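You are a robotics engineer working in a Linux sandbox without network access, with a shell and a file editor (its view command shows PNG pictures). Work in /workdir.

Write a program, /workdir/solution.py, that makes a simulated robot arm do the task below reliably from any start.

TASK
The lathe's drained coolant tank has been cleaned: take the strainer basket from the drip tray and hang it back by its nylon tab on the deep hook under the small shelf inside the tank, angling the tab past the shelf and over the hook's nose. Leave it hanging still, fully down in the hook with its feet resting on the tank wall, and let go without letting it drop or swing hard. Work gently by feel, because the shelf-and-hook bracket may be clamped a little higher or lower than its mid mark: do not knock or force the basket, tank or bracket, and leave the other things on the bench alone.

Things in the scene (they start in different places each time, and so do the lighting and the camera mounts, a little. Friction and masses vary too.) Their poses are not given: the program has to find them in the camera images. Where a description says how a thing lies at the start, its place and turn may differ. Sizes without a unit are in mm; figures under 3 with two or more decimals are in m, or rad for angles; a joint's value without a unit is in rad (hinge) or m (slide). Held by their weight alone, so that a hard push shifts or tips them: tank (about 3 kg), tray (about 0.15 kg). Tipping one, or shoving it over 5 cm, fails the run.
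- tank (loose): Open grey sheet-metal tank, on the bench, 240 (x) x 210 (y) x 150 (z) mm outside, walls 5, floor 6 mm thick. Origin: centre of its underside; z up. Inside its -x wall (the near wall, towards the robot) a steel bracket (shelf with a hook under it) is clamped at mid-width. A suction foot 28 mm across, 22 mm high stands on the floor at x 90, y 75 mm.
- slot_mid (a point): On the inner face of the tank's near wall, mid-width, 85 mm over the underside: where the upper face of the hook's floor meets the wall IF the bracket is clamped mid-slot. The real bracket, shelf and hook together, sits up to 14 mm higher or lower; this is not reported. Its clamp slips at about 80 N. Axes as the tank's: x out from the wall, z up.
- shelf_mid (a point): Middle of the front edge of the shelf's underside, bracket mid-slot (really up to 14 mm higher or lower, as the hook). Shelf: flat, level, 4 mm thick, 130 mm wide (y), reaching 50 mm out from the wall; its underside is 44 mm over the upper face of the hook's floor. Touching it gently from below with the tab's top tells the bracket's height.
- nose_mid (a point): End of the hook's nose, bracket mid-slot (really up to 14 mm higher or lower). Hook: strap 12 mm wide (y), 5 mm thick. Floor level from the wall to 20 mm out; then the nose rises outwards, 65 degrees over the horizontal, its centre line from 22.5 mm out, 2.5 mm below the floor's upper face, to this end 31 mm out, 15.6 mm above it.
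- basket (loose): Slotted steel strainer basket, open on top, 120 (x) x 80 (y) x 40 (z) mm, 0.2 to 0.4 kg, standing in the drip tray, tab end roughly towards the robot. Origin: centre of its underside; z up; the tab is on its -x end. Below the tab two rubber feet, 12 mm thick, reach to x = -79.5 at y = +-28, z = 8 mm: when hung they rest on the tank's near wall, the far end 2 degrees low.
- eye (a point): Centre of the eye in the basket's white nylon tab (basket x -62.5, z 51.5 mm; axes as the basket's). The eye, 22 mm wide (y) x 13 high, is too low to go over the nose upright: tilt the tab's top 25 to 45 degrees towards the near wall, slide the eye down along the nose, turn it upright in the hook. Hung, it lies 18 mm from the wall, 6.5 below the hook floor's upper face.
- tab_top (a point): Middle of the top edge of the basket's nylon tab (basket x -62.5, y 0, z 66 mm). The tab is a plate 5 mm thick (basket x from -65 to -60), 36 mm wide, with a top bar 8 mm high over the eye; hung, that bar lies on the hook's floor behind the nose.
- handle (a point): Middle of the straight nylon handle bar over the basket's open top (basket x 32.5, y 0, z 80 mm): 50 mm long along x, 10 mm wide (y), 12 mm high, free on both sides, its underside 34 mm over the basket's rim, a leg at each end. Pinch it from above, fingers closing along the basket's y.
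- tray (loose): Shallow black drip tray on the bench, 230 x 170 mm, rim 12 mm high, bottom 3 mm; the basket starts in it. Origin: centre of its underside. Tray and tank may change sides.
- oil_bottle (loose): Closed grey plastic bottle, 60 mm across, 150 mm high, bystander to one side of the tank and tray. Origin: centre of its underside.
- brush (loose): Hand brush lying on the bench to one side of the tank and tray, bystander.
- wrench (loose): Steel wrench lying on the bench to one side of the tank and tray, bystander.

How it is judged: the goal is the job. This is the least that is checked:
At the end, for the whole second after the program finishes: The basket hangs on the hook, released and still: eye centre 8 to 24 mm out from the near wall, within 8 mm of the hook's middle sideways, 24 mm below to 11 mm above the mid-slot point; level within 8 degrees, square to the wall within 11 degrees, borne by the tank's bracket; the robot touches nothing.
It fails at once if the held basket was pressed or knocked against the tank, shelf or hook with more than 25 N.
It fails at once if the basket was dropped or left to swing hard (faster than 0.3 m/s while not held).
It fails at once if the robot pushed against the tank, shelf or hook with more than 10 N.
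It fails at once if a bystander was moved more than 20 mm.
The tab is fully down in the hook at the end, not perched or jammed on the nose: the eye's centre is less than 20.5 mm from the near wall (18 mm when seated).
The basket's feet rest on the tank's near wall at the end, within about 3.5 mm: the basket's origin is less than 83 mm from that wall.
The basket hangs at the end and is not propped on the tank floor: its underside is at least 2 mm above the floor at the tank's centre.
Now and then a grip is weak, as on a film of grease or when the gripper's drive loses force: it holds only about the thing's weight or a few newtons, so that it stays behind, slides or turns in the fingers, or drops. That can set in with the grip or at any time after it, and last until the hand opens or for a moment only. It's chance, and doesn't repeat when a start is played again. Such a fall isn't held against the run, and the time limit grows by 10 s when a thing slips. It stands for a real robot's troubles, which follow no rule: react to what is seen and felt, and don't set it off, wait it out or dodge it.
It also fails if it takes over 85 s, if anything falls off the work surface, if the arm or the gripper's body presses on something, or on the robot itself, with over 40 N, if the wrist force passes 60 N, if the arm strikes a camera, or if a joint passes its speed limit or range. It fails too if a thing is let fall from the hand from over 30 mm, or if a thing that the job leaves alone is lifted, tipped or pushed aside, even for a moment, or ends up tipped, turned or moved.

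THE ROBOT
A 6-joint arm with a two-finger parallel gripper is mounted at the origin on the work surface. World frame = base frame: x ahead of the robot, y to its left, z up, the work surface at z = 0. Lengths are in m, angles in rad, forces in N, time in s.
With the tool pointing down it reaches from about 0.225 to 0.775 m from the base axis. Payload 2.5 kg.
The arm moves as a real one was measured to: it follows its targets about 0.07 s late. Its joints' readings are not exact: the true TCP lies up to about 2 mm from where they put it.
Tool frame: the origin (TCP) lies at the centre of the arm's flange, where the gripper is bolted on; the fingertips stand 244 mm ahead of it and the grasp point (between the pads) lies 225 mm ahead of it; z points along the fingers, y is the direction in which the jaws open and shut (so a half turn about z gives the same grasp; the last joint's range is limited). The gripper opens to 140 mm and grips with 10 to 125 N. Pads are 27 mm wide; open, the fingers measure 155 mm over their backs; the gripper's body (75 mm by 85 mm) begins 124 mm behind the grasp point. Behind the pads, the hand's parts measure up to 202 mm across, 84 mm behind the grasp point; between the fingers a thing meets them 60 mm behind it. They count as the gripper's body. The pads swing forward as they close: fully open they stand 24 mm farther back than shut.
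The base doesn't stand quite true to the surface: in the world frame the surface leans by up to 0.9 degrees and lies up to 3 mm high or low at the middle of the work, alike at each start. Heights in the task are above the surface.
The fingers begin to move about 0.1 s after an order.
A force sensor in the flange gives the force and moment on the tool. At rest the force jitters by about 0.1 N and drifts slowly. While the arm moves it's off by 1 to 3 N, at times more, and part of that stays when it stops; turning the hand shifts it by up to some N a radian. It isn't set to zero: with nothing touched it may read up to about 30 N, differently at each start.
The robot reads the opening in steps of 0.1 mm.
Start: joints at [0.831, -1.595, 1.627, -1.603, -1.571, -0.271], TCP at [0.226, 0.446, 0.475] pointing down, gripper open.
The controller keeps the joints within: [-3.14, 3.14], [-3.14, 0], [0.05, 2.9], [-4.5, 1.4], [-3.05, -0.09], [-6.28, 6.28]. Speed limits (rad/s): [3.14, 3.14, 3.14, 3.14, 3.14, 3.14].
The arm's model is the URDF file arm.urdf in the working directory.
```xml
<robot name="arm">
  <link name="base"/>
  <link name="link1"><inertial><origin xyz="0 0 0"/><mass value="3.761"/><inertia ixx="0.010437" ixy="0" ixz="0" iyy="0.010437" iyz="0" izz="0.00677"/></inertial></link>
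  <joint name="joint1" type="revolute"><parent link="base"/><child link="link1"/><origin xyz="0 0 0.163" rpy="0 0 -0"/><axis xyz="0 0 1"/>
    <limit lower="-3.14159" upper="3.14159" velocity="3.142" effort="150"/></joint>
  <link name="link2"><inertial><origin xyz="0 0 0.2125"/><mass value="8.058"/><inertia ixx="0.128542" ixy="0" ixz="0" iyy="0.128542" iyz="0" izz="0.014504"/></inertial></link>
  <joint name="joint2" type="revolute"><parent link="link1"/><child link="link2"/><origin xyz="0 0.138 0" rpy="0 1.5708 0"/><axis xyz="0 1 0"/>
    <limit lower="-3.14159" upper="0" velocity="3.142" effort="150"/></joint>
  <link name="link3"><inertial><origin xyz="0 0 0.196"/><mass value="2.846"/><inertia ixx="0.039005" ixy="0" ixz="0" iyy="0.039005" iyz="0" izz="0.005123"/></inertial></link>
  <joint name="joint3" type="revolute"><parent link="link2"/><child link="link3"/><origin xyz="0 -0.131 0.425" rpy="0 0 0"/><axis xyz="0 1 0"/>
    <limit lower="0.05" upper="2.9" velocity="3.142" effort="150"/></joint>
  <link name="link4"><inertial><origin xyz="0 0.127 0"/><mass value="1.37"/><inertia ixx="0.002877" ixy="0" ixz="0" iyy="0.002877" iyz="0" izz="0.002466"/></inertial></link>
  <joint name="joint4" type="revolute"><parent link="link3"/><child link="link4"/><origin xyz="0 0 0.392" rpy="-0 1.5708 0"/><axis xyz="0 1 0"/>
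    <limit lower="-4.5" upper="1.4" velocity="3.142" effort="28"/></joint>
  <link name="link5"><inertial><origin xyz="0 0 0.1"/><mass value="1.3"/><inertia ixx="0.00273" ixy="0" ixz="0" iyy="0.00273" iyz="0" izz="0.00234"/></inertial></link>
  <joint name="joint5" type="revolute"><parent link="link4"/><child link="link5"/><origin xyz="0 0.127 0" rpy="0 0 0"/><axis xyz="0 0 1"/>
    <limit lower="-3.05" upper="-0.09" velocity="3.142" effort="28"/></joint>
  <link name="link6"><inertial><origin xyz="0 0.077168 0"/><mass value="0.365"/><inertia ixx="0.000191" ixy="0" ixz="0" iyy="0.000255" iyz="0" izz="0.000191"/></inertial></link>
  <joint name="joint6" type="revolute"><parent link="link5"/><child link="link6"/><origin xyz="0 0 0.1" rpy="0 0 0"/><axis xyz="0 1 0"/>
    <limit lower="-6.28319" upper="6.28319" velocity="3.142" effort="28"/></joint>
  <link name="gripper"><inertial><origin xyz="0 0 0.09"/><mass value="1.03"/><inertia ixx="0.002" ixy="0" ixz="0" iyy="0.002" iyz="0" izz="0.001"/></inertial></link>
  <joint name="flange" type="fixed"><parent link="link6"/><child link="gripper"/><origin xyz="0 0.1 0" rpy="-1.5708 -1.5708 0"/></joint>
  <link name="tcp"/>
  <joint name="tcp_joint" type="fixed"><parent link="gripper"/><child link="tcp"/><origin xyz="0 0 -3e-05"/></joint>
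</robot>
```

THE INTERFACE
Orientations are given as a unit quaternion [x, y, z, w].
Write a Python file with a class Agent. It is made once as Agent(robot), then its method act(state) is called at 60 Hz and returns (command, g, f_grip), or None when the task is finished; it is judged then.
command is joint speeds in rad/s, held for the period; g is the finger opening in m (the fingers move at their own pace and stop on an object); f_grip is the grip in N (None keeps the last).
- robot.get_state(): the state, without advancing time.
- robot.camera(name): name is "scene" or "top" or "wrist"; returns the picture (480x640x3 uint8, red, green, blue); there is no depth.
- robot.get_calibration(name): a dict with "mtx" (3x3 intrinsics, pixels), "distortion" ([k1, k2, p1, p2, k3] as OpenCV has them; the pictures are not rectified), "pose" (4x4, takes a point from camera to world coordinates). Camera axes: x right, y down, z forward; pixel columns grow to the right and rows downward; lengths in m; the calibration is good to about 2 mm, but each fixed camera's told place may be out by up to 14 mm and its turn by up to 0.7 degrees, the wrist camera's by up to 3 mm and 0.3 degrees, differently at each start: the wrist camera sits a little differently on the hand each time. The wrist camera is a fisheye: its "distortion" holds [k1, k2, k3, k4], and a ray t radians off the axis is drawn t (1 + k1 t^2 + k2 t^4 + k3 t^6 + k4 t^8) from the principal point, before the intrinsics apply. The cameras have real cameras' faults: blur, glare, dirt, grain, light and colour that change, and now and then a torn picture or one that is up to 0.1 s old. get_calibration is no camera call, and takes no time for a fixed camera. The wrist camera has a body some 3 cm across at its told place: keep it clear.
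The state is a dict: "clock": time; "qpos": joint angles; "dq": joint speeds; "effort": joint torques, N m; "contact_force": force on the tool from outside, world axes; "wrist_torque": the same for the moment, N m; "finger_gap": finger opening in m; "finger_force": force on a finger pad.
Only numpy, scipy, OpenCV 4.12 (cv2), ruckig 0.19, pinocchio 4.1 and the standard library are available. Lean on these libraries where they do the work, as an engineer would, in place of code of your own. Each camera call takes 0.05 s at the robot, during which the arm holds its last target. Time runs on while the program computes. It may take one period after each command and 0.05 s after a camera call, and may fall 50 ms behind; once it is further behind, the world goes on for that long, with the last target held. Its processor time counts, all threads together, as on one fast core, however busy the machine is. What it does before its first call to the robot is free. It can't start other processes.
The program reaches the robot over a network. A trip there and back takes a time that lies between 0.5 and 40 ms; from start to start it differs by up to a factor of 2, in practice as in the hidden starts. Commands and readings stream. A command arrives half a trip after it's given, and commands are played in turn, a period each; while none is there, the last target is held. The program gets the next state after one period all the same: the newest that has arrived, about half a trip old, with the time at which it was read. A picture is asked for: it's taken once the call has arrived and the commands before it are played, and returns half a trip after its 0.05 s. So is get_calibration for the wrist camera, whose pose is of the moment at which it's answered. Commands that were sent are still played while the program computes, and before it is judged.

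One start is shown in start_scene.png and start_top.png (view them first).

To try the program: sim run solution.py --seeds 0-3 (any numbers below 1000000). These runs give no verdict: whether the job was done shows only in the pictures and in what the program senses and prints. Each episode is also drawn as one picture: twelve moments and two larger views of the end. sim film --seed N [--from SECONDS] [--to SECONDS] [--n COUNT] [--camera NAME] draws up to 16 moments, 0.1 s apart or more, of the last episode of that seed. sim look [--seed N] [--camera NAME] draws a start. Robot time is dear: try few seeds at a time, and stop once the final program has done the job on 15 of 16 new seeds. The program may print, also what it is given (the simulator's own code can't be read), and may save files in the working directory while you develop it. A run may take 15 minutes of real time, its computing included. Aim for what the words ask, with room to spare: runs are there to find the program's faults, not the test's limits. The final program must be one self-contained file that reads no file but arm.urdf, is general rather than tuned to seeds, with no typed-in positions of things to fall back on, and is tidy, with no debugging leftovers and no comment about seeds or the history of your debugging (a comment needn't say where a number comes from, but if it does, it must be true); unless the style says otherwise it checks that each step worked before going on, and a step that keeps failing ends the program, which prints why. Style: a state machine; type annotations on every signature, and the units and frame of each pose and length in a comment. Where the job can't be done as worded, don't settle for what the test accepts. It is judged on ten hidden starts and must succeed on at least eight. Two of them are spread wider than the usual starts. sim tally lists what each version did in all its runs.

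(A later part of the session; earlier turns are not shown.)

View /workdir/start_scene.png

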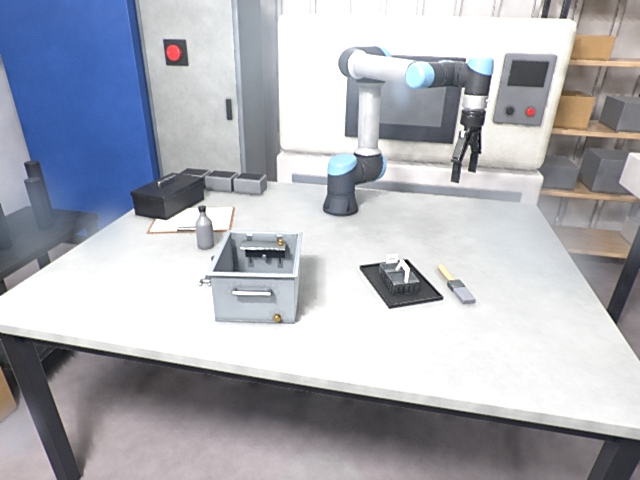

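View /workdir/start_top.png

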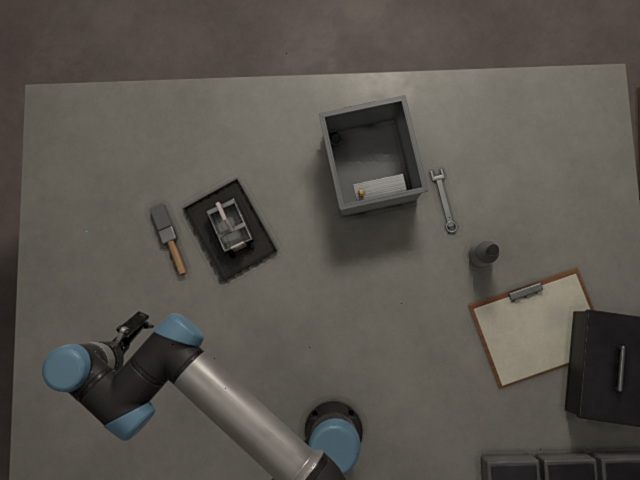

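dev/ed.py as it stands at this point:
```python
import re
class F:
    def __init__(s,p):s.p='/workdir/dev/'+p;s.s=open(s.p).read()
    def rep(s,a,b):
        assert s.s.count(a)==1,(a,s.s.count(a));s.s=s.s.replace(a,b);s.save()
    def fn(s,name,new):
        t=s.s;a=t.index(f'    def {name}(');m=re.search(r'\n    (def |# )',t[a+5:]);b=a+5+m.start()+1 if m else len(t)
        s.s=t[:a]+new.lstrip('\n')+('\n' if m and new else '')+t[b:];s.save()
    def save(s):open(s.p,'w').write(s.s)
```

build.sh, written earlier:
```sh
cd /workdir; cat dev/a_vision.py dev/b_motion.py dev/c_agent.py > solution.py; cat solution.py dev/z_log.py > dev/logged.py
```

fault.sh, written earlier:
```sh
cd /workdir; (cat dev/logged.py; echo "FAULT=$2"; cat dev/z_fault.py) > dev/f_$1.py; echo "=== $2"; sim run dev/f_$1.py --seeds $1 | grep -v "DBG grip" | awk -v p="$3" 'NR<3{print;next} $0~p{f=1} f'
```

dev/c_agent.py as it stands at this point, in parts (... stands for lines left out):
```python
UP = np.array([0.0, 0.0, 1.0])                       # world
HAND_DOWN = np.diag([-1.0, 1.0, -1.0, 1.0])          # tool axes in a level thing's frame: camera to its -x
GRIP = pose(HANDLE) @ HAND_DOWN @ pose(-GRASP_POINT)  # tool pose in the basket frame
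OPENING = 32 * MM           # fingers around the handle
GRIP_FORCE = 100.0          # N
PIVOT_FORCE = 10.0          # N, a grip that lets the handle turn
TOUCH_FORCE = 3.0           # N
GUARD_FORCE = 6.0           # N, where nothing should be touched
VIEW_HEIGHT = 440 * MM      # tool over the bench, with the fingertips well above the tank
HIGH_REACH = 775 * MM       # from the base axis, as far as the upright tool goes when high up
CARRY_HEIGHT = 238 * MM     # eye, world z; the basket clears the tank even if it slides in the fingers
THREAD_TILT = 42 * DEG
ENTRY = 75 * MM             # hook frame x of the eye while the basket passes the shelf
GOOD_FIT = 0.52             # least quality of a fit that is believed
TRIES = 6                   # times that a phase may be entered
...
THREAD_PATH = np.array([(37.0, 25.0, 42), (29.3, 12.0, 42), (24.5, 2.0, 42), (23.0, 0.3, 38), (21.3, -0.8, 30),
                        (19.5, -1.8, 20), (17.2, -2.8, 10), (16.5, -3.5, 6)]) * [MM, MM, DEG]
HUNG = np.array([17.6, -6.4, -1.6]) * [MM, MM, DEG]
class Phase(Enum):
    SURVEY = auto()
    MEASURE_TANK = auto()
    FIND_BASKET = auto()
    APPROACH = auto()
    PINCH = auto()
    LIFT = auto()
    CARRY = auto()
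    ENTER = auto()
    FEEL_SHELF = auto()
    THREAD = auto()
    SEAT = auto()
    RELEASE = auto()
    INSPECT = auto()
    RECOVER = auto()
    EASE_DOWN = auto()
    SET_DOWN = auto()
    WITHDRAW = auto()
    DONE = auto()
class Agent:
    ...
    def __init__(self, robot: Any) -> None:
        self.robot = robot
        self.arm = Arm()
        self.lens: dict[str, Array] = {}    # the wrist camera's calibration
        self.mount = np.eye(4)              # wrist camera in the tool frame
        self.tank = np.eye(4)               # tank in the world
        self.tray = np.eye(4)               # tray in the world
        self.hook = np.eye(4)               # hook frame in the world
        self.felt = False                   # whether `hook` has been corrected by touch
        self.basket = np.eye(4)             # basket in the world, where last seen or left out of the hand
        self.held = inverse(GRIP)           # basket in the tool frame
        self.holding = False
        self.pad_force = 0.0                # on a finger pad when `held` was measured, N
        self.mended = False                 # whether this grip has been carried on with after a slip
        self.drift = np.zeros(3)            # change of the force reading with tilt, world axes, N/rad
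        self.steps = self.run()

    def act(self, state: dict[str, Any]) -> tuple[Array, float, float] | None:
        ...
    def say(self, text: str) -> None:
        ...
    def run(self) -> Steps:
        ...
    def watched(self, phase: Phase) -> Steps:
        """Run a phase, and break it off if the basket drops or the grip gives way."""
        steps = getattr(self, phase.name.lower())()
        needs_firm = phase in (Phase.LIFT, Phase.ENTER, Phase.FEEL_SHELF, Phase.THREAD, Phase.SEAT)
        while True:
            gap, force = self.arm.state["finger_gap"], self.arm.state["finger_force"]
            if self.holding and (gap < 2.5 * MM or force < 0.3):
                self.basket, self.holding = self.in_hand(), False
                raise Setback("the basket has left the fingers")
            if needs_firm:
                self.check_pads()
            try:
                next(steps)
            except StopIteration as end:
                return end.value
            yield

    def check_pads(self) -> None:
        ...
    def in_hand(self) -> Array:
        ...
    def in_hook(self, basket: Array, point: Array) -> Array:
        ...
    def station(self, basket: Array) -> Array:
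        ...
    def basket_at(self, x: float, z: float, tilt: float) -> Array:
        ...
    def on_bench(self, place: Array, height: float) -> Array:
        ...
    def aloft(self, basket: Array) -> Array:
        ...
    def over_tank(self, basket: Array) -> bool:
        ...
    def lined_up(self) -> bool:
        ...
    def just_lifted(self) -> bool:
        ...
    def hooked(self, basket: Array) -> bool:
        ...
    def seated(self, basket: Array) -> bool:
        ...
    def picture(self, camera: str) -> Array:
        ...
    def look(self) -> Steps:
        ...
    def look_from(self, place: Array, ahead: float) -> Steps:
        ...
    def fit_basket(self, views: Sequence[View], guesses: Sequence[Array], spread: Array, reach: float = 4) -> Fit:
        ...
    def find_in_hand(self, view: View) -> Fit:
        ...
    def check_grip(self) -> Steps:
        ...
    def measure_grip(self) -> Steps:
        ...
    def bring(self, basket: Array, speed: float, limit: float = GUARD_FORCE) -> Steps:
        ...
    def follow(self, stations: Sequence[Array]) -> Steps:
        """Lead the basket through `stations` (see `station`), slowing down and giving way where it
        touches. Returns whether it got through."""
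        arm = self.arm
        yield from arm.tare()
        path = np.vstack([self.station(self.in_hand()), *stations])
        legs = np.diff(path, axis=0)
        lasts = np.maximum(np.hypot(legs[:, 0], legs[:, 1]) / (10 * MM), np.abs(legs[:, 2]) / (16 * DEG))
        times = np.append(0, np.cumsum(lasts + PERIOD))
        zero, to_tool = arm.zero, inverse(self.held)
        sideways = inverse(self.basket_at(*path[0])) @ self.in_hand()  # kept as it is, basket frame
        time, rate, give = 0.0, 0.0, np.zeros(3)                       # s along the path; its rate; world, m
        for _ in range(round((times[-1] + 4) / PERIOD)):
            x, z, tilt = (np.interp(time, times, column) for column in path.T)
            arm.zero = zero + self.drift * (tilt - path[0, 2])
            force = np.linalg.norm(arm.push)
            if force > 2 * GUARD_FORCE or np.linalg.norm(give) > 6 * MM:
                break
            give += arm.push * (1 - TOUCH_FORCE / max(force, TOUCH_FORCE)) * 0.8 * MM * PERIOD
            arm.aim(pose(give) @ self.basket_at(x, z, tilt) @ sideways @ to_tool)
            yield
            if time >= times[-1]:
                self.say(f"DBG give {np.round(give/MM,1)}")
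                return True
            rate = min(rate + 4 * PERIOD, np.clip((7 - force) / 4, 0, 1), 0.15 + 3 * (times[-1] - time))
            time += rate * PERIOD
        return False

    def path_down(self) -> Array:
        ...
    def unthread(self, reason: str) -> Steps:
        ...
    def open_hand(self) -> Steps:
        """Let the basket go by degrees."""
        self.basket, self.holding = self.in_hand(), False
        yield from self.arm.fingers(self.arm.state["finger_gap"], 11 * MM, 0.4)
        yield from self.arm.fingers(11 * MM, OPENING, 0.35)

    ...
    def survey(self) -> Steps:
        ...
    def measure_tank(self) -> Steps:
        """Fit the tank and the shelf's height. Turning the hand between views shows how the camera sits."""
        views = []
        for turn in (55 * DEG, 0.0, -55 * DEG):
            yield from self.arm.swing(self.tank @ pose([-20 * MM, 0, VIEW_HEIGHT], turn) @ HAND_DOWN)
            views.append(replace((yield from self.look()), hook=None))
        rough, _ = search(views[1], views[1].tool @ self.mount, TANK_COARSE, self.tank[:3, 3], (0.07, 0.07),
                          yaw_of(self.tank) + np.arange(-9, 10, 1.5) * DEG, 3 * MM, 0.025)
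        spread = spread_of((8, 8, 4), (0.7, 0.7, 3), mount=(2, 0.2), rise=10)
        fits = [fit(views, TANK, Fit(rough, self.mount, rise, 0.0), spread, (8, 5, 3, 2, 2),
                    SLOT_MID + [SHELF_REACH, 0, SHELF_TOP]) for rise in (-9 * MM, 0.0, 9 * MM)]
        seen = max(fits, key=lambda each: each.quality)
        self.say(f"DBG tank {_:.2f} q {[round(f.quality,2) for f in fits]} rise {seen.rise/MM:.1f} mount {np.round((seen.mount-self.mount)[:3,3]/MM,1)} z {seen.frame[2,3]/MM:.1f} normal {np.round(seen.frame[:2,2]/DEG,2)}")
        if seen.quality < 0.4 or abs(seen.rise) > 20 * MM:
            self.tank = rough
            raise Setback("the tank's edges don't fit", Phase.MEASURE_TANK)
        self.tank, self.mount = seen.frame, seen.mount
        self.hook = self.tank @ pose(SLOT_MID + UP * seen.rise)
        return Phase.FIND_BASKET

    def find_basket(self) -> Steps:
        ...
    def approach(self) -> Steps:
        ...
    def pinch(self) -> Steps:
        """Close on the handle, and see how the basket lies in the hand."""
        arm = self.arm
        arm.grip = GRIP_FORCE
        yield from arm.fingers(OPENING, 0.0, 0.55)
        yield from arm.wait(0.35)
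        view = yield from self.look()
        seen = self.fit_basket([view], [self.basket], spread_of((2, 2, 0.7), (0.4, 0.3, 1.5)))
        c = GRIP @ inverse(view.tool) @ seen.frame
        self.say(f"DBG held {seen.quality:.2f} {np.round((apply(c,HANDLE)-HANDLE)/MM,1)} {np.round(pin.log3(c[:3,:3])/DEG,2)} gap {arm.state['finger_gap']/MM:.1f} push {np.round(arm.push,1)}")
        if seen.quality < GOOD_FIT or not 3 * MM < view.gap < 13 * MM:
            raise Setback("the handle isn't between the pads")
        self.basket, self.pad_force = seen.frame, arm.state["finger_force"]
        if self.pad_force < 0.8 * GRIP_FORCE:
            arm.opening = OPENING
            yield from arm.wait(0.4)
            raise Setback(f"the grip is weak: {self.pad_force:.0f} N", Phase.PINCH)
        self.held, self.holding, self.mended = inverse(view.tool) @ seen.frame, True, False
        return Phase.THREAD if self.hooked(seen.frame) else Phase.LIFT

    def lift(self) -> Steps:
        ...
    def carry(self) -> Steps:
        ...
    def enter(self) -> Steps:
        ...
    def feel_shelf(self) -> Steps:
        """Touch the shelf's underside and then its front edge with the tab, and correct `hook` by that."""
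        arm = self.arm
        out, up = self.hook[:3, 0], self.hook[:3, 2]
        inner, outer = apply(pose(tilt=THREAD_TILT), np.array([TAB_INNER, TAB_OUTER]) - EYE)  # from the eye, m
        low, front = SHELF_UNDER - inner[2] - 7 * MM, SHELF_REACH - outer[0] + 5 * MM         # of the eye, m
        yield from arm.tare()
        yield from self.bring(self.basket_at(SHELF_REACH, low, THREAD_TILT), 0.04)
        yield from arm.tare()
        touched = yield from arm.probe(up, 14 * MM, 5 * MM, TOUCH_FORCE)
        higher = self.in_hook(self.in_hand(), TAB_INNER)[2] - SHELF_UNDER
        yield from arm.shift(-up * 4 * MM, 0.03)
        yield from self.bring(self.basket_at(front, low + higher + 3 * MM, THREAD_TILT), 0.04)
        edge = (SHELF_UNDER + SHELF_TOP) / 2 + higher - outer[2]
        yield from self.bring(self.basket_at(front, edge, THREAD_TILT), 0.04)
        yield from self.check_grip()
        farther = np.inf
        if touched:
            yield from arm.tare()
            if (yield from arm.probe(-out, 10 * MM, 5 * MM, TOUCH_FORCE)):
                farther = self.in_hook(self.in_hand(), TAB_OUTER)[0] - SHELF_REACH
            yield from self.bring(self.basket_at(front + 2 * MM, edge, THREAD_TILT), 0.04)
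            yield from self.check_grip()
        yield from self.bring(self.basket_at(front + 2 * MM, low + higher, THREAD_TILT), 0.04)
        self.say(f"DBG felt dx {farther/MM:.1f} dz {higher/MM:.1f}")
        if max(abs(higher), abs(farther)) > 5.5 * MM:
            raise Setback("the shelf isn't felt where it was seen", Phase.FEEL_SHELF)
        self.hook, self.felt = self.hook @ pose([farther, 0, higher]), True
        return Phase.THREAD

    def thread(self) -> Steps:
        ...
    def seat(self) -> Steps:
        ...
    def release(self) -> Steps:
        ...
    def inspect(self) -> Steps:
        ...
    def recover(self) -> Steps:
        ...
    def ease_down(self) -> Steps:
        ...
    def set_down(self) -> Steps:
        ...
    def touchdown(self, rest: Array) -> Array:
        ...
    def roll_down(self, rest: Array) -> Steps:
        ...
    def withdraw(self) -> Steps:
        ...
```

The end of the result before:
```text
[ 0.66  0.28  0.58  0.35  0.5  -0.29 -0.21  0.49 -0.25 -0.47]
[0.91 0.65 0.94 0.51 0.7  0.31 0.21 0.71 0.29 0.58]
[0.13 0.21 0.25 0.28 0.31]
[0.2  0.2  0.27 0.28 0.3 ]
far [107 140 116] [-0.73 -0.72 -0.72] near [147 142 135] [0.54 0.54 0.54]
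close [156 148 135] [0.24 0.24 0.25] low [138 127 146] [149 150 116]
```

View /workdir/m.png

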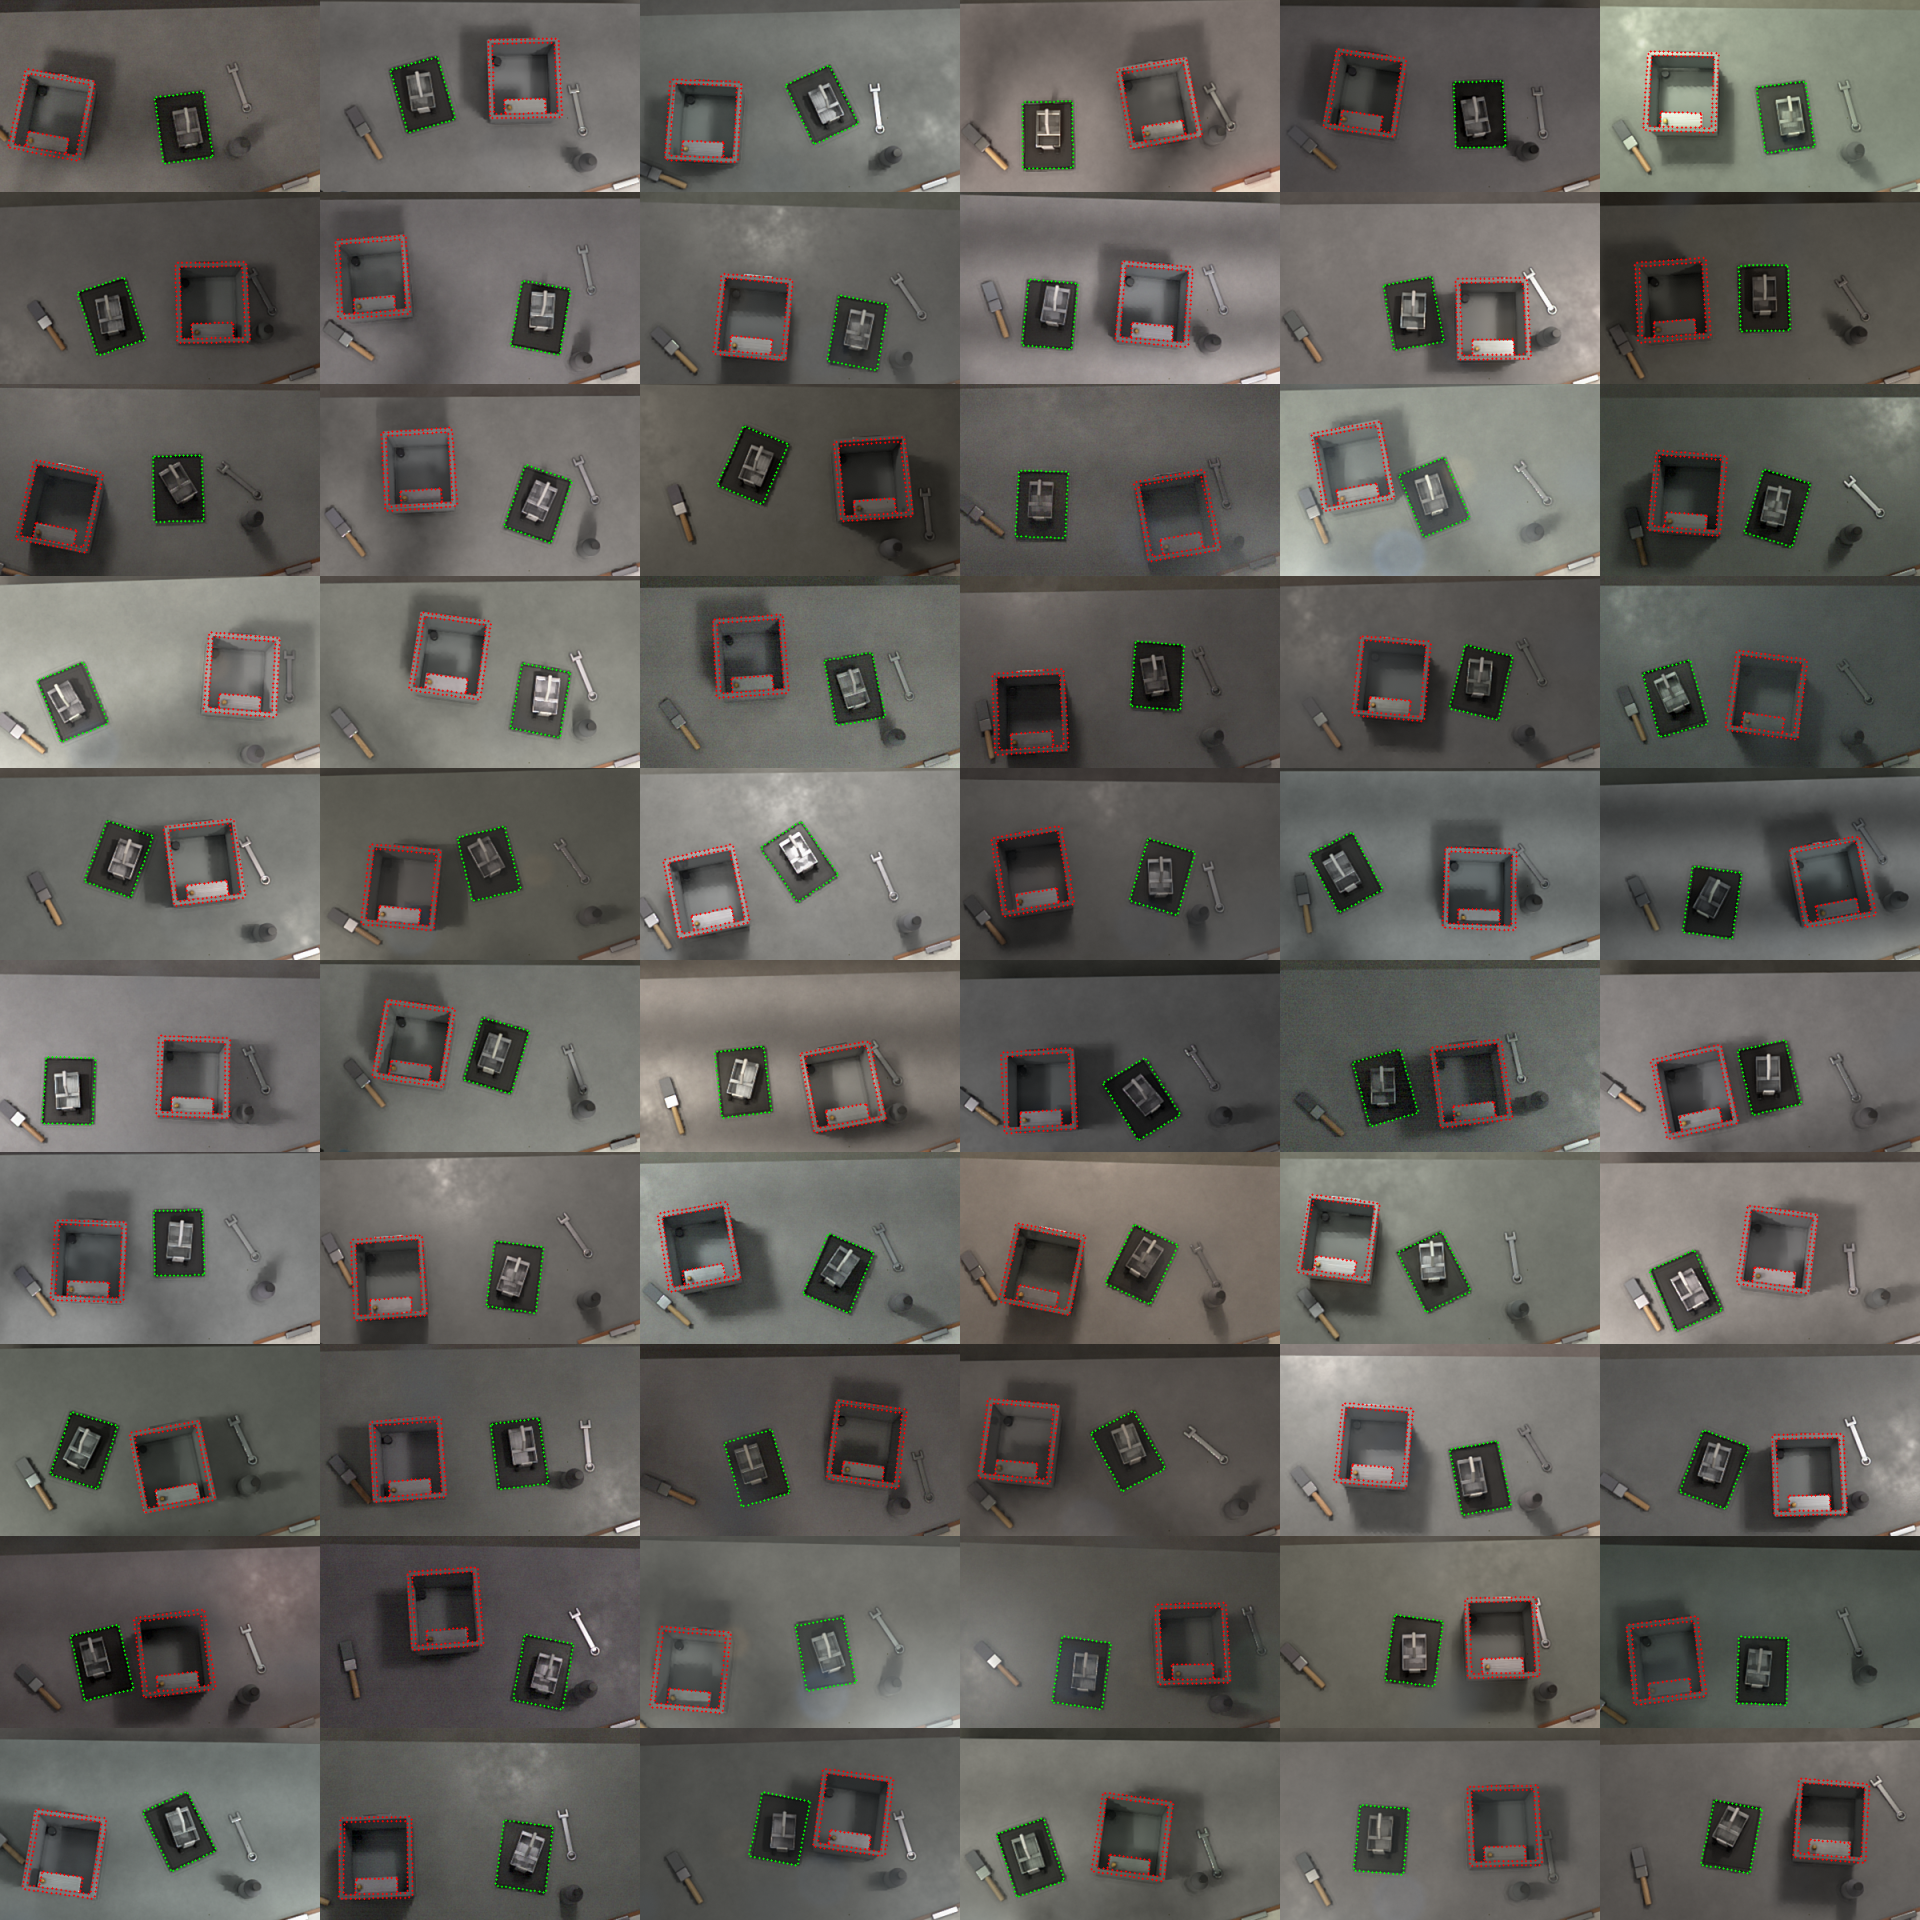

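```bash
cd /workdir; for s in 107 156 149 138; do sim run dev/logged.py --seeds $s > o$s & done; wait; for s in 107 156 149 138; do grep -v "DBG grip" o$s | grep -Ev "s  [A-Z_]+$"; grep "DBG grip" o$s | sed 's/.*eye//' | tr '\n' ' '; echo; done
```

```text
seed 107: ran (47.63 s, 0.38 s of it while the program computed)
  peaks (forces smoothed over 0.04 s; joint_speed as a share of its limit): {'wrist_N': 6.85, 'joint_speed': 0.76}
  printed:
      0.1 s  DBG scores 0.79 0.90
      5.1 s  DBG tank 0.63 q [0.89, 0.89, 0.89] rise 4.9 mount [-0.3 -0.5 -0.4] z -2.1 normal [0.52 0.58]
      7.3 s  DBG basket 0.86 0.91
      9.8 s  DBG basket 0.92 moved [ 0.6  0.1 -0.7] z 8.1 normal [0.19 0.48]
     11.7 s  DBG held 0.98 [ 0.2 -0.3 -0.3] [-0.04 -0.    0.15] gap 5.7 push [-1.   1.1  4. ]
     28.7 s  DBG felt dx 0.4 dz 1.0
     35.9 s  DBG give [0. 0. 0.]
     37.3 s  DBG floor [16.3 -6.6  6. ]
     39.1 s  DBG nose [19.3 -6.3  5.9]
     42.1 s  DBG wall [17.8 -6.5 -1.2] True
     46.2 s  DBG final q 0.97 eye [17.9 -1.  -7.4] origin 79.7 rot [-0.5  0.8  0. ]
     46.2 s  the basket hangs in the hook
    log data/run_1799219186283453193.pkl
seed 107 drawn, picture: /workdir/pics/film_23_107.png
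1 run
 [ 0.2  0.1 -0.6] q 0.99  [ 0.1  0.2 -1.6] q 0.99  [ 0.2  0.1 -0.4] q 0.99  [0.5 0.1 0.1] q 0.89  [ 0.6  0.1 -0.1] q 0.79  [0.7 0.  0. ] q 0.82  [0.7 0.1 0. ] q 0.82  [ 0.3  0.1 -1.1] q 0.85  [ 0.1  0.2 -0.2] q 0.93 
seed 156: ran (46.08 s, 0.48 s of it while the program computed)
  peaks (forces smoothed over 0.04 s; joint_speed as a share of its limit): {'wrist_N': 7.29, 'joint_speed': 0.76}
  printed:
      0.1 s  DBG scores 0.74 0.77
      5.3 s  DBG tank 0.69 q [0.93, 0.93, 0.93] rise 10.0 mount [ 0.5 -0.7  0.6] z 2.4 normal [0.24 0.56]
      6.8 s  DBG basket 0.83 0.90
      9.4 s  DBG basket 0.88 moved [ 0.3  0.3 -0.5] z 3.7 normal [0.16 1.  ]
     11.3 s  DBG held 0.96 [ 0.  -0.2 -0.4] [-0.01  0.01 -0.07] gap 5.7 push [-0.9  0.6  4. ]
     27.1 s  DBG felt dx 1.1 dz 1.2
     34.3 s  DBG give [0. 0. 0.]
     35.7 s  DBG floor [16.3 -6.4  6. ]
     37.4 s  DBG nose [19.  -6.1  5.9]
     40.5 s  DBG wall [17.4 -6.3 -1.8] True
     44.6 s  DBG final q 0.79 eye [17.9 -0.4 -7.6] origin 78.9 rot [-0.4  1.6  0. ]
     44.6 s  the basket hangs in the hook
    log data/run_1799219185996367638.pkl
seed 156 drawn, picture: /workdir/pics/film_20_156.png
1 run
 [ 0.2 -0.1 -0.5] q 0.96  [ 0.2 -0.2 -1. ] q 0.95  [ 0.2 -0.3 -1.9] q 0.94  [ 0.4 -0.  -0.1] q 0.71  [ 0.6  0.  -0.3] q 0.77  [ 0.6 -0.  -0.3] q 0.74  [ 0.6 -0.  -0.4] q 0.77  [ 0.2 -0.  -0.6] q 0.74  [ 0.  -0.1 -1. ] q 0.95 
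seed 149: ran (47.34 s, 0.47 s of it while the program computed)
  peaks (forces smoothed over 0.04 s; joint_speed as a share of its limit): {'wrist_N': 7.09, 'joint_speed': 0.76}
  printed:
      0.1 s  DBG scores 0.87 0.60
      5.2 s  DBG tank 0.68 q [0.93, 0.93, 0.93] rise -10.7 mount [0.6 0.5 0.7] z 2.1 normal [0.48 0.57]
      7.0 s  DBG basket 0.75 0.92
      9.4 s  DBG basket 0.86 moved [ 0.1  0.1 -0.5] z 11.1 normal [-0.07  0.82]
     11.2 s  DBG held 0.89 [-0.2 -0.4 -0.4] [-0.    0.03 -0.1 ] gap 5.4 push [-1.   1.1  5.4]
     27.9 s  DBG felt dx -1.4 dz 0.7
     35.2 s  DBG give [0. 0. 0.]
     36.5 s  DBG floor [16.3 -6.   6. ]
     38.7 s  DBG nose [20.7 -5.7  5.9]
     41.6 s  DBG wall [19.5 -5.8 -1.1] True
     45.9 s  DBG final q 0.91 eye [18.2 -0.9 -7.3] origin 79.6 rot [-0.2  1.2  0.1]
     45.9 s  the basket hangs in the hook
    log data/run_1799219186183408871.pkl
seed 149 drawn, picture: /workdir/pics/film_21_149.png
1 run
 [ 0.1  0.  -0.3] q 0.87  [ 0.2 -0.  -0.6] q 0.89  [-0.  -0.4 -0.3] q 0.74  [ 0.1 -0.1  0.4] q 0.81  [ 0.2 -0.   0.5] q 0.79  [ 0.2 -0.1  0.3] q 0.81  [ 0.2 -0.1  0.4] q 0.81  [-0.1  0.  -0.6] q 0.77  [-0.2 -0.1 -0.2] q 0.87 
seed 138: ran (47.83 s, 0.46 s of it while the program computed)
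  peaks (forces smoothed over 0.04 s; joint_speed as a share of its limit): {'wrist_N': 6.82, 'joint_speed': 0.76}
  printed:
      0.1 s  DBG scores 0.67 0.89
      5.2 s  DBG tank 0.52 q [0.74, 0.75, 0.74] rise -15.5 mount [-1.2  3.1  0.1] z -0.4 normal [0.53 0.81]
      7.2 s  DBG basket 0.84 0.97
      9.6 s  DBG basket 0.94 moved [-0.  -0.3 -1. ] z 8.5 normal [0.51 1.74]
     11.5 s  DBG held 0.97 [-0.2  0.7 -0.3] [-0.04  0.04 -0.02] gap 5.5 push [-1.6  0.3  4.4]
     28.5 s  DBG felt dx -0.8 dz 1.8
     35.7 s  DBG give [0. 0. 0.]
     37.1 s  DBG floor [16.3 -6.4  6. ]
     39.2 s  DBG nose [20.1 -6.1  5.9]
     42.1 s  DBG wall [18.7 -6.2 -1.2] True
     46.4 s  DBG final q 0.92 eye [18.5 -1.4 -6.4] origin 79.8 rot [0.  1.3 0.3]
     46.4 s  the basket hangs in the hook
    log data/run_1799219185999489850.pkl
seed 138 drawn, picture: /workdir/pics/film_22_138.png
1 run
 [ 0.1 -0.3 -0.7] q 0.98  [ 0.1 -0.2 -1.1] q 0.85  [ 0.4 -0.5 -0.5] q 0.82  [ 0.3 -0.5 -0.2] q 0.94  [ 0.3 -0.6 -0.7] q 0.76  [ 0.3 -0.6 -0.5] q 0.78  [ 0.3 -0.6 -0.4] q 0.81  [ 0.1 -0.5 -1.4] q 0.95  [ 0.1 -0.5 -0.5] q 0.70
```

```bash
cd /workdir; (cat dev/logged.py; cat <<'E'

_Logged=Agent
class Agent(_Logged):
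    _a=_b=False
    def say(s,t):
        if t=='THREAD' and not s._a:s._a=True;s.hook=s.hook@pose([-.0065,0,0])
        super().say(t)
    def seated(s,b):
        if not s._b:s._b=True;return False
        return super().seated(b)
E
) > dev/f_jam.py
sh dev/fault.sh 16 "('CARRY',0.9,10.3,0.035)" CARRY > o1 & sh dev/fault.sh 17 "('CARRY',0.9,9.75,99)" CARRY > o2 & sim run dev/f_jam.py --seeds 18 | grep -v "DBG grip" > o3 & wait; cat o1 o2 o3
```

```text
=== ('CARRY',0.9,10.3,0.035)
seed 16: ran (46.96 s, 0.42 s of it while the program computed)
  peaks (forces smoothed over 0.04 s; joint_speed as a share of its limit): {'wrist_N': 5.64, 'joint_speed': 0.76}
     12.5 s  CARRY
     16.1 s  ENTER
     19.7 s  FEEL_SHELF
     27.9 s  DBG felt dx -0.0 dz -0.3
     27.9 s  THREAD
     35.1 s  DBG give [0. 0. 0.]
     35.1 s  SEAT
     36.3 s  DBG floor [16.4 -5.6  6. ]
     38.3 s  DBG nose [19.9 -5.2  5.9]
     41.3 s  DBG wall [18.5 -5.3 -1.5] True
     41.6 s  RELEASE
     43.4 s  INSPECT
     45.5 s  DBG final q 0.89 eye [18.  -1.1 -8.2] origin 79.6 rot [-0.2  0.9  0.5]
     45.5 s  the basket hangs in the hook
    log data/run_1799219264797587641.pkl
seed 16 drawn, picture: /workdir/pics/film_26_16.png
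1 run
=== ('CARRY',0.9,9.75,99)
seed 17: ran (65.49 s, 0.7 s of it while the program computed)
  peaks (forces smoothed over 0.04 s; joint_speed as a share of its limit): {'wrist_N': 6.81, 'joint_speed': 0.76}
     19.1 s  CARRY
     20.5 s  the basket has moved in the fingers
     20.5 s  RECOVER
     20.7 s  DBG measured grip: tilt 35.1 handle [ 2.4  0.  -4.5] q 0.91 station [129.3  84.7  35.5] F 4.0
     20.7 s  SET_DOWN
     22.9 s  DBG measured grip: tilt 34.9 handle [ 2.5 -0.  -4.5] q 0.92 station [ 63.8 -25.3  35.4] F 4.0
     26.8 s  APPROACH
     27.8 s  DBG basket 0.95 moved [-2.   0.1  0.1] z 7.1 normal [0.09 1.63]
     28.7 s  PINCH
     29.6 s  DBG held 1.00 [-0.1  0.5 -0.1] [ 0.04 -0.01 -0.15] gap 5.5 push [-0.9 -0.   5.2]
     29.6 s  LIFT
     30.6 s  CARRY
     33.7 s  ENTER
     37.4 s  FEEL_SHELF
     46.1 s  DBG felt dx -1.2 dz 1.2
     46.1 s  THREAD
     53.3 s  DBG give [0. 0. 0.]
     53.3 s  SEAT
     54.7 s  DBG floor [16.3 -6.3  6. ]
     56.9 s  DBG nose [20.6 -5.9  5.9]
     59.9 s  DBG wall [19.2 -6.1 -1.8] True
     60.2 s  RELEASE
     62.0 s  INSPECT
     64.0 s  DBG final q 0.93 eye [18.4 -0.8 -7.5] origin 79.9 rot [-0.2  1.1 -0. ]
     64.0 s  the basket hangs in the hook
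    log data/run_1799219264797457441.pkl
seed 17 drawn, picture: /workdir/pics/film_25_17.png
1 run
seed 18: stopped at 85.00 s: out of time (85.0 s, 0.62 s of it while the program computed)
  peaks (forces smoothed over 0.04 s; joint_speed as a share of its limit): {'wrist_N': 10.55, 'joint_speed': 0.76}
  printed:
      0.0 s  SURVEY
      0.1 s  DBG scores 0.91 0.88
      0.1 s  MEASURE_TANK
      5.4 s  DBG tank 0.49 q [0.9, 0.9, 0.9] rise 10.7 mount [ 1.4 -0.7  1.6] z 5.8 normal [0.49 0.71]
      5.4 s  FIND_BASKET
      7.2 s  DBG basket 0.84 0.98
      7.2 s  APPROACH
      9.7 s  DBG basket 0.94 moved [ 0.  -0.2 -0.6] z 3.4 normal [0.22 1.21]
     10.7 s  PINCH
     11.6 s  DBG held 0.89 [ 0.1  0.2 -0.2] [ 0.02  0.01 -0.11] gap 9.6 push [ 0.  -0.2  0.4]
     12.2 s  the grip is weak: 11 N
     12.2 s  PINCH
     13.1 s  DBG held 0.92 [ 0.1  0.2 -0.4] [-0.    0.01 -0.12] gap 5.6 push [-0.6 -0.4  2.9]
     13.1 s  LIFT
     14.0 s  CARRY
     17.5 s  ENTER
     21.1 s  FEEL_SHELF
     29.4 s  DBG felt dx -0.1 dz 0.4
     29.4 s  THREAD
     36.0 s  DBG give [-1.   0.2 -1.7]
     36.0 s  the eye jams on the nose
     36.0 s  FEEL_SHELF
     41.1 s  a force of [ 3.1 -0.8 -5.5] N stopped the move
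     41.1 s  RECOVER
     41.4 s  DBG measured grip: tilt 0.0 handle [ 0.6 -0.  -2. ] q 0.73 station [68.1 28.4 42. ] F 98.3
     41.4 s  ENTER
     43.4 s  FEEL_SHELF
     48.3 s  a force of [ 3.1 -1.1 -5.1] N stopped the move
     48.3 s  RECOVER
     48.6 s  DBG measured grip: tilt 0.1 handle [ 0.7 -0.  -2.1] q 0.80 station [66.7 27.2 42.1] F 98.4
     48.6 s  SET_DOWN
     50.5 s  DBG measured grip: tilt -1.0 handle [-0.6 -0.  -2.8] q 0.79 station [ 72.9 -25.3  40.9] F 98.4
     54.9 s  APPROACH
     56.1 s  DBG basket 0.86 moved [ 1.4 -0.1 -0.7] z 10.8 normal [0.73 0.53]
     57.1 s  PINCH
     58.0 s  DBG held 0.91 [ 0.1 -0.4 -0.2] [ 0.    0.04 -0.16] gap 5.7 push [-0.2 -0.1  4.2]
     58.0 s  LIFT
     58.9 s  ENTER
     61.1 s  FEEL_SHELF
     66.1 s  a force of [ 2.9 -0.8 -5.8] N stopped the move
     66.1 s  RECOVER
     66.4 s  DBG measured grip: tilt 0.8 handle [-0.  -0.2 -0.9] q 0.77 station [68.2 28.7 42.8] F 98.2
     66.4 s  ENTER
     68.5 s  FEEL_SHELF
     73.2 s  a force of [ 3.5 -0.9 -6.1] N stopped the move
     73.2 s  RECOVER
     73.5 s  DBG measured grip: tilt 1.0 handle [-0.1 -0.2 -0.8] q 0.82 station [66.7 26.9 42.2] F 98.5
     73.5 s  SET_DOWN
     75.4 s  DBG measured grip: tilt 1.3 handle [-0.4 -0.2 -0.8] q 0.68 station [ 75.2 -25.5  42.5] F 98.5
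     79.9 s  APPROACH
     81.1 s  DBG basket 0.85 moved [-0.5  0.3 -0.5] z 11.1 normal [0.95 0.52]
     82.0 s  PINCH
     83.0 s  DBG held 0.92 [ 0.1 -0.4 -0.2] [ 0.    0.02 -0.2 ] gap 5.7 push [-0.6  0.4  4.2]
     83.0 s  LIFT
     83.9 s  ENTER
seed 18 drawn, picture: /workdir/pics/film_24_18.png
1 run
```

```bash
cd /workdir; python - <<'E'
import sys;sys.path.insert(0,'dev')
from ed import F
c=F('c_agent.py')
c.rep('''        self.hook = np.eye(4)               # hook frame in the world
''','''        self.seen_hook = np.eye(4)          # hook frame in the world, by the camera alone
        self.hook = np.eye(4)               # hook frame in the world, as best known
''')
c.rep("self.hook = self.tank @ pose(SLOT_MID","self.hook = self.seen_hook = self.tank @ pose(SLOT_MID")
c.rep('''        arm = self.arm
        out, up = self.hook[:3, 0], self.hook[:3, 2]
        inner''','''        arm = self.arm
        self.hook, self.felt = self.seen_hook, False
        out, up = self.hook[:3, 0], self.hook[:3, 2]
        inner''')
c.rep("outer[0] + 5 * MM ","outer[0] + 6 * MM ")
c.rep("probe(-out, 10 * MM","probe(-out, 12 * MM")
c.rep("self.basket, self.holding = self.in_hand(), False\n                raise","self.basket, self.holding, self.felt = self.in_hand(), False, False\n                raise")
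E
sh dev/build.sh; sed -n '/^_Logged=Agent/,$p' dev/f_jam.py > tmp; cat dev/logged.py tmp > dev/f_jam.py; rm tmp
sh dev/fault.sh 19 "('ENTER',0.5,10.3,0.085)" ENTER > o1 &  sim run dev/f_jam.py --seeds 18 | grep -v "DBG grip" > o3 & wait; cat o1 o3
```

```text
=== ('ENTER',0.5,10.3,0.085)
seed 19: ran (55.01 s, 0.74 s of it while the program computed)
  peaks (forces smoothed over 0.04 s; joint_speed as a share of its limit): {'wrist_N': 6.2, 'joint_speed': 0.76}
     16.1 s  ENTER
     16.7 s  the force on the pads has fallen to 46 N
     16.7 s  RECOVER
     16.7 s  the basket has left the fingers
     16.7 s  WITHDRAW
     17.2 s  FIND_BASKET
     18.0 s  DBG basket 0.71 0.93
     18.0 s  DBG askew 0.93 [101.4 -34.6  -0.2] [ 1.014e+02 -3.500e+01 -1.000e-01]
     18.0 s  APPROACH
     21.3 s  DBG basket 0.88 moved [ 0.3 -0.2 -0. ] z 8.4 normal [0.32 1.12]
     22.2 s  PINCH
     23.1 s  DBG held 0.95 [ 0.1 -0.1  0. ] [-0.01  0.   -0.11] gap 6.7 push [0.2 0.5 2.2]
     23.7 s  the grip is weak: 75 N
     23.7 s  PINCH
     24.6 s  DBG held 0.96 [ 0.3 -0.   0. ] [-0.01  0.   -0.08] gap 5.7 push [-0.8  0.9  3. ]
     24.6 s  LIFT
     25.5 s  ENTER
     27.7 s  FEEL_SHELF
     35.9 s  DBG felt dx 0.9 dz 0.5
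     35.9 s  THREAD
     43.1 s  DBG give [0. 0. 0.]
     43.1 s  SEAT
     44.5 s  DBG floor [16.3 -6.5  6. ]
     46.3 s  DBG nose [19.1 -6.1  5.9]
     49.4 s  DBG wall [17.5 -6.3 -1.8] True
     49.7 s  RELEASE
     51.5 s  INSPECT
     53.5 s  DBG final q 0.79 eye [17.4 -0.8 -9.4] origin 79.6 rot [-0.3  0.3  0.3]
     53.5 s  the basket hangs in the hook
    log data/run_1799219568200504931.pkl
seed 19 drawn, picture: /workdir/pics/film_27_19.png
1 run
seed 18: ran (79.07 s, 0.47 s of it while the program computed)
  peaks (forces smoothed over 0.04 s; joint_speed as a share of its limit): {'wrist_N': 6.05, 'joint_speed': 0.76}
  printed:
      0.0 s  SURVEY
      0.1 s  DBG scores 0.91 0.88
      0.1 s  MEASURE_TANK
      5.4 s  DBG tank 0.49 q [0.9, 0.9, 0.9] rise 10.7 mount [ 1.4 -0.7  1.6] z 5.8 normal [0.49 0.71]
      5.4 s  FIND_BASKET
      7.2 s  DBG basket 0.84 0.98
      7.2 s  APPROACH
      9.8 s  DBG basket 0.94 moved [ 0.  -0.2 -0.6] z 3.4 normal [0.22 1.24]
     10.7 s  PINCH
     11.7 s  DBG held 0.94 [ 0.1  0.3 -0.3] [-0.01 -0.   -0.1 ] gap 5.6 push [-0.7 -0.1  3.3]
     11.7 s  LIFT
     12.6 s  CARRY
     16.0 s  ENTER
     19.7 s  FEEL_SHELF
     28.3 s  DBG felt dx -0.4 dz 0.3
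     28.3 s  THREAD
     34.9 s  DBG give [-1.2  0.1 -1.6]
     34.9 s  the eye jams on the nose
     34.9 s  FEEL_SHELF
     43.6 s  DBG felt dx -0.4 dz 0.4
     43.6 s  THREAD
     50.9 s  DBG give [0. 0. 0.]
     50.9 s  SEAT
     52.2 s  DBG floor [16.4 -5.9  6. ]
     54.3 s  DBG nose [20.4 -5.4  5.9]
     57.4 s  DBG wall [18.9 -5.5 -1.9] True
     57.7 s  RELEASE
     59.5 s  INSPECT
     61.5 s  DBG final q 0.92 eye [17.8 -0.3 -7.8] origin 79.5 rot [0.1 0.9 0.1]
     61.5 s  the basket doesn't hang as it should
     61.5 s  APPROACH
     64.2 s  DBG basket 0.93 moved [-0.1  0.1 -0.7] z 42.1 normal [0.99 0.55]
     65.2 s  PINCH
     66.1 s  DBG held 0.91 [ 0.   0.  -0.2] [ 0.02 -0.   -0.23] gap 5.5 push [0.6 0.5 2.4]
     66.1 s  THREAD
     67.7 s  DBG give [-0.1 -0.1 -2.1]
     67.7 s  SEAT
     69.1 s  DBG floor [16.3 -8.8  6. ]
     70.7 s  DBG nose [18.6 -8.3  5.9]
     73.5 s  DBG wall [17.2 -8.4 -0.6] True
     73.8 s  RELEASE
     75.6 s  INSPECT
     77.6 s  DBG final q 0.92 eye [18.1 -0.2 -7.2] origin 80.4 rot [0.1 0.2 0.1]
     77.6 s  the basket hangs in the hook
    log data/run_1799219568167302647.pkl
seed 18 drawn, picture: /workdir/pics/film_28_18.png
1 run
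```

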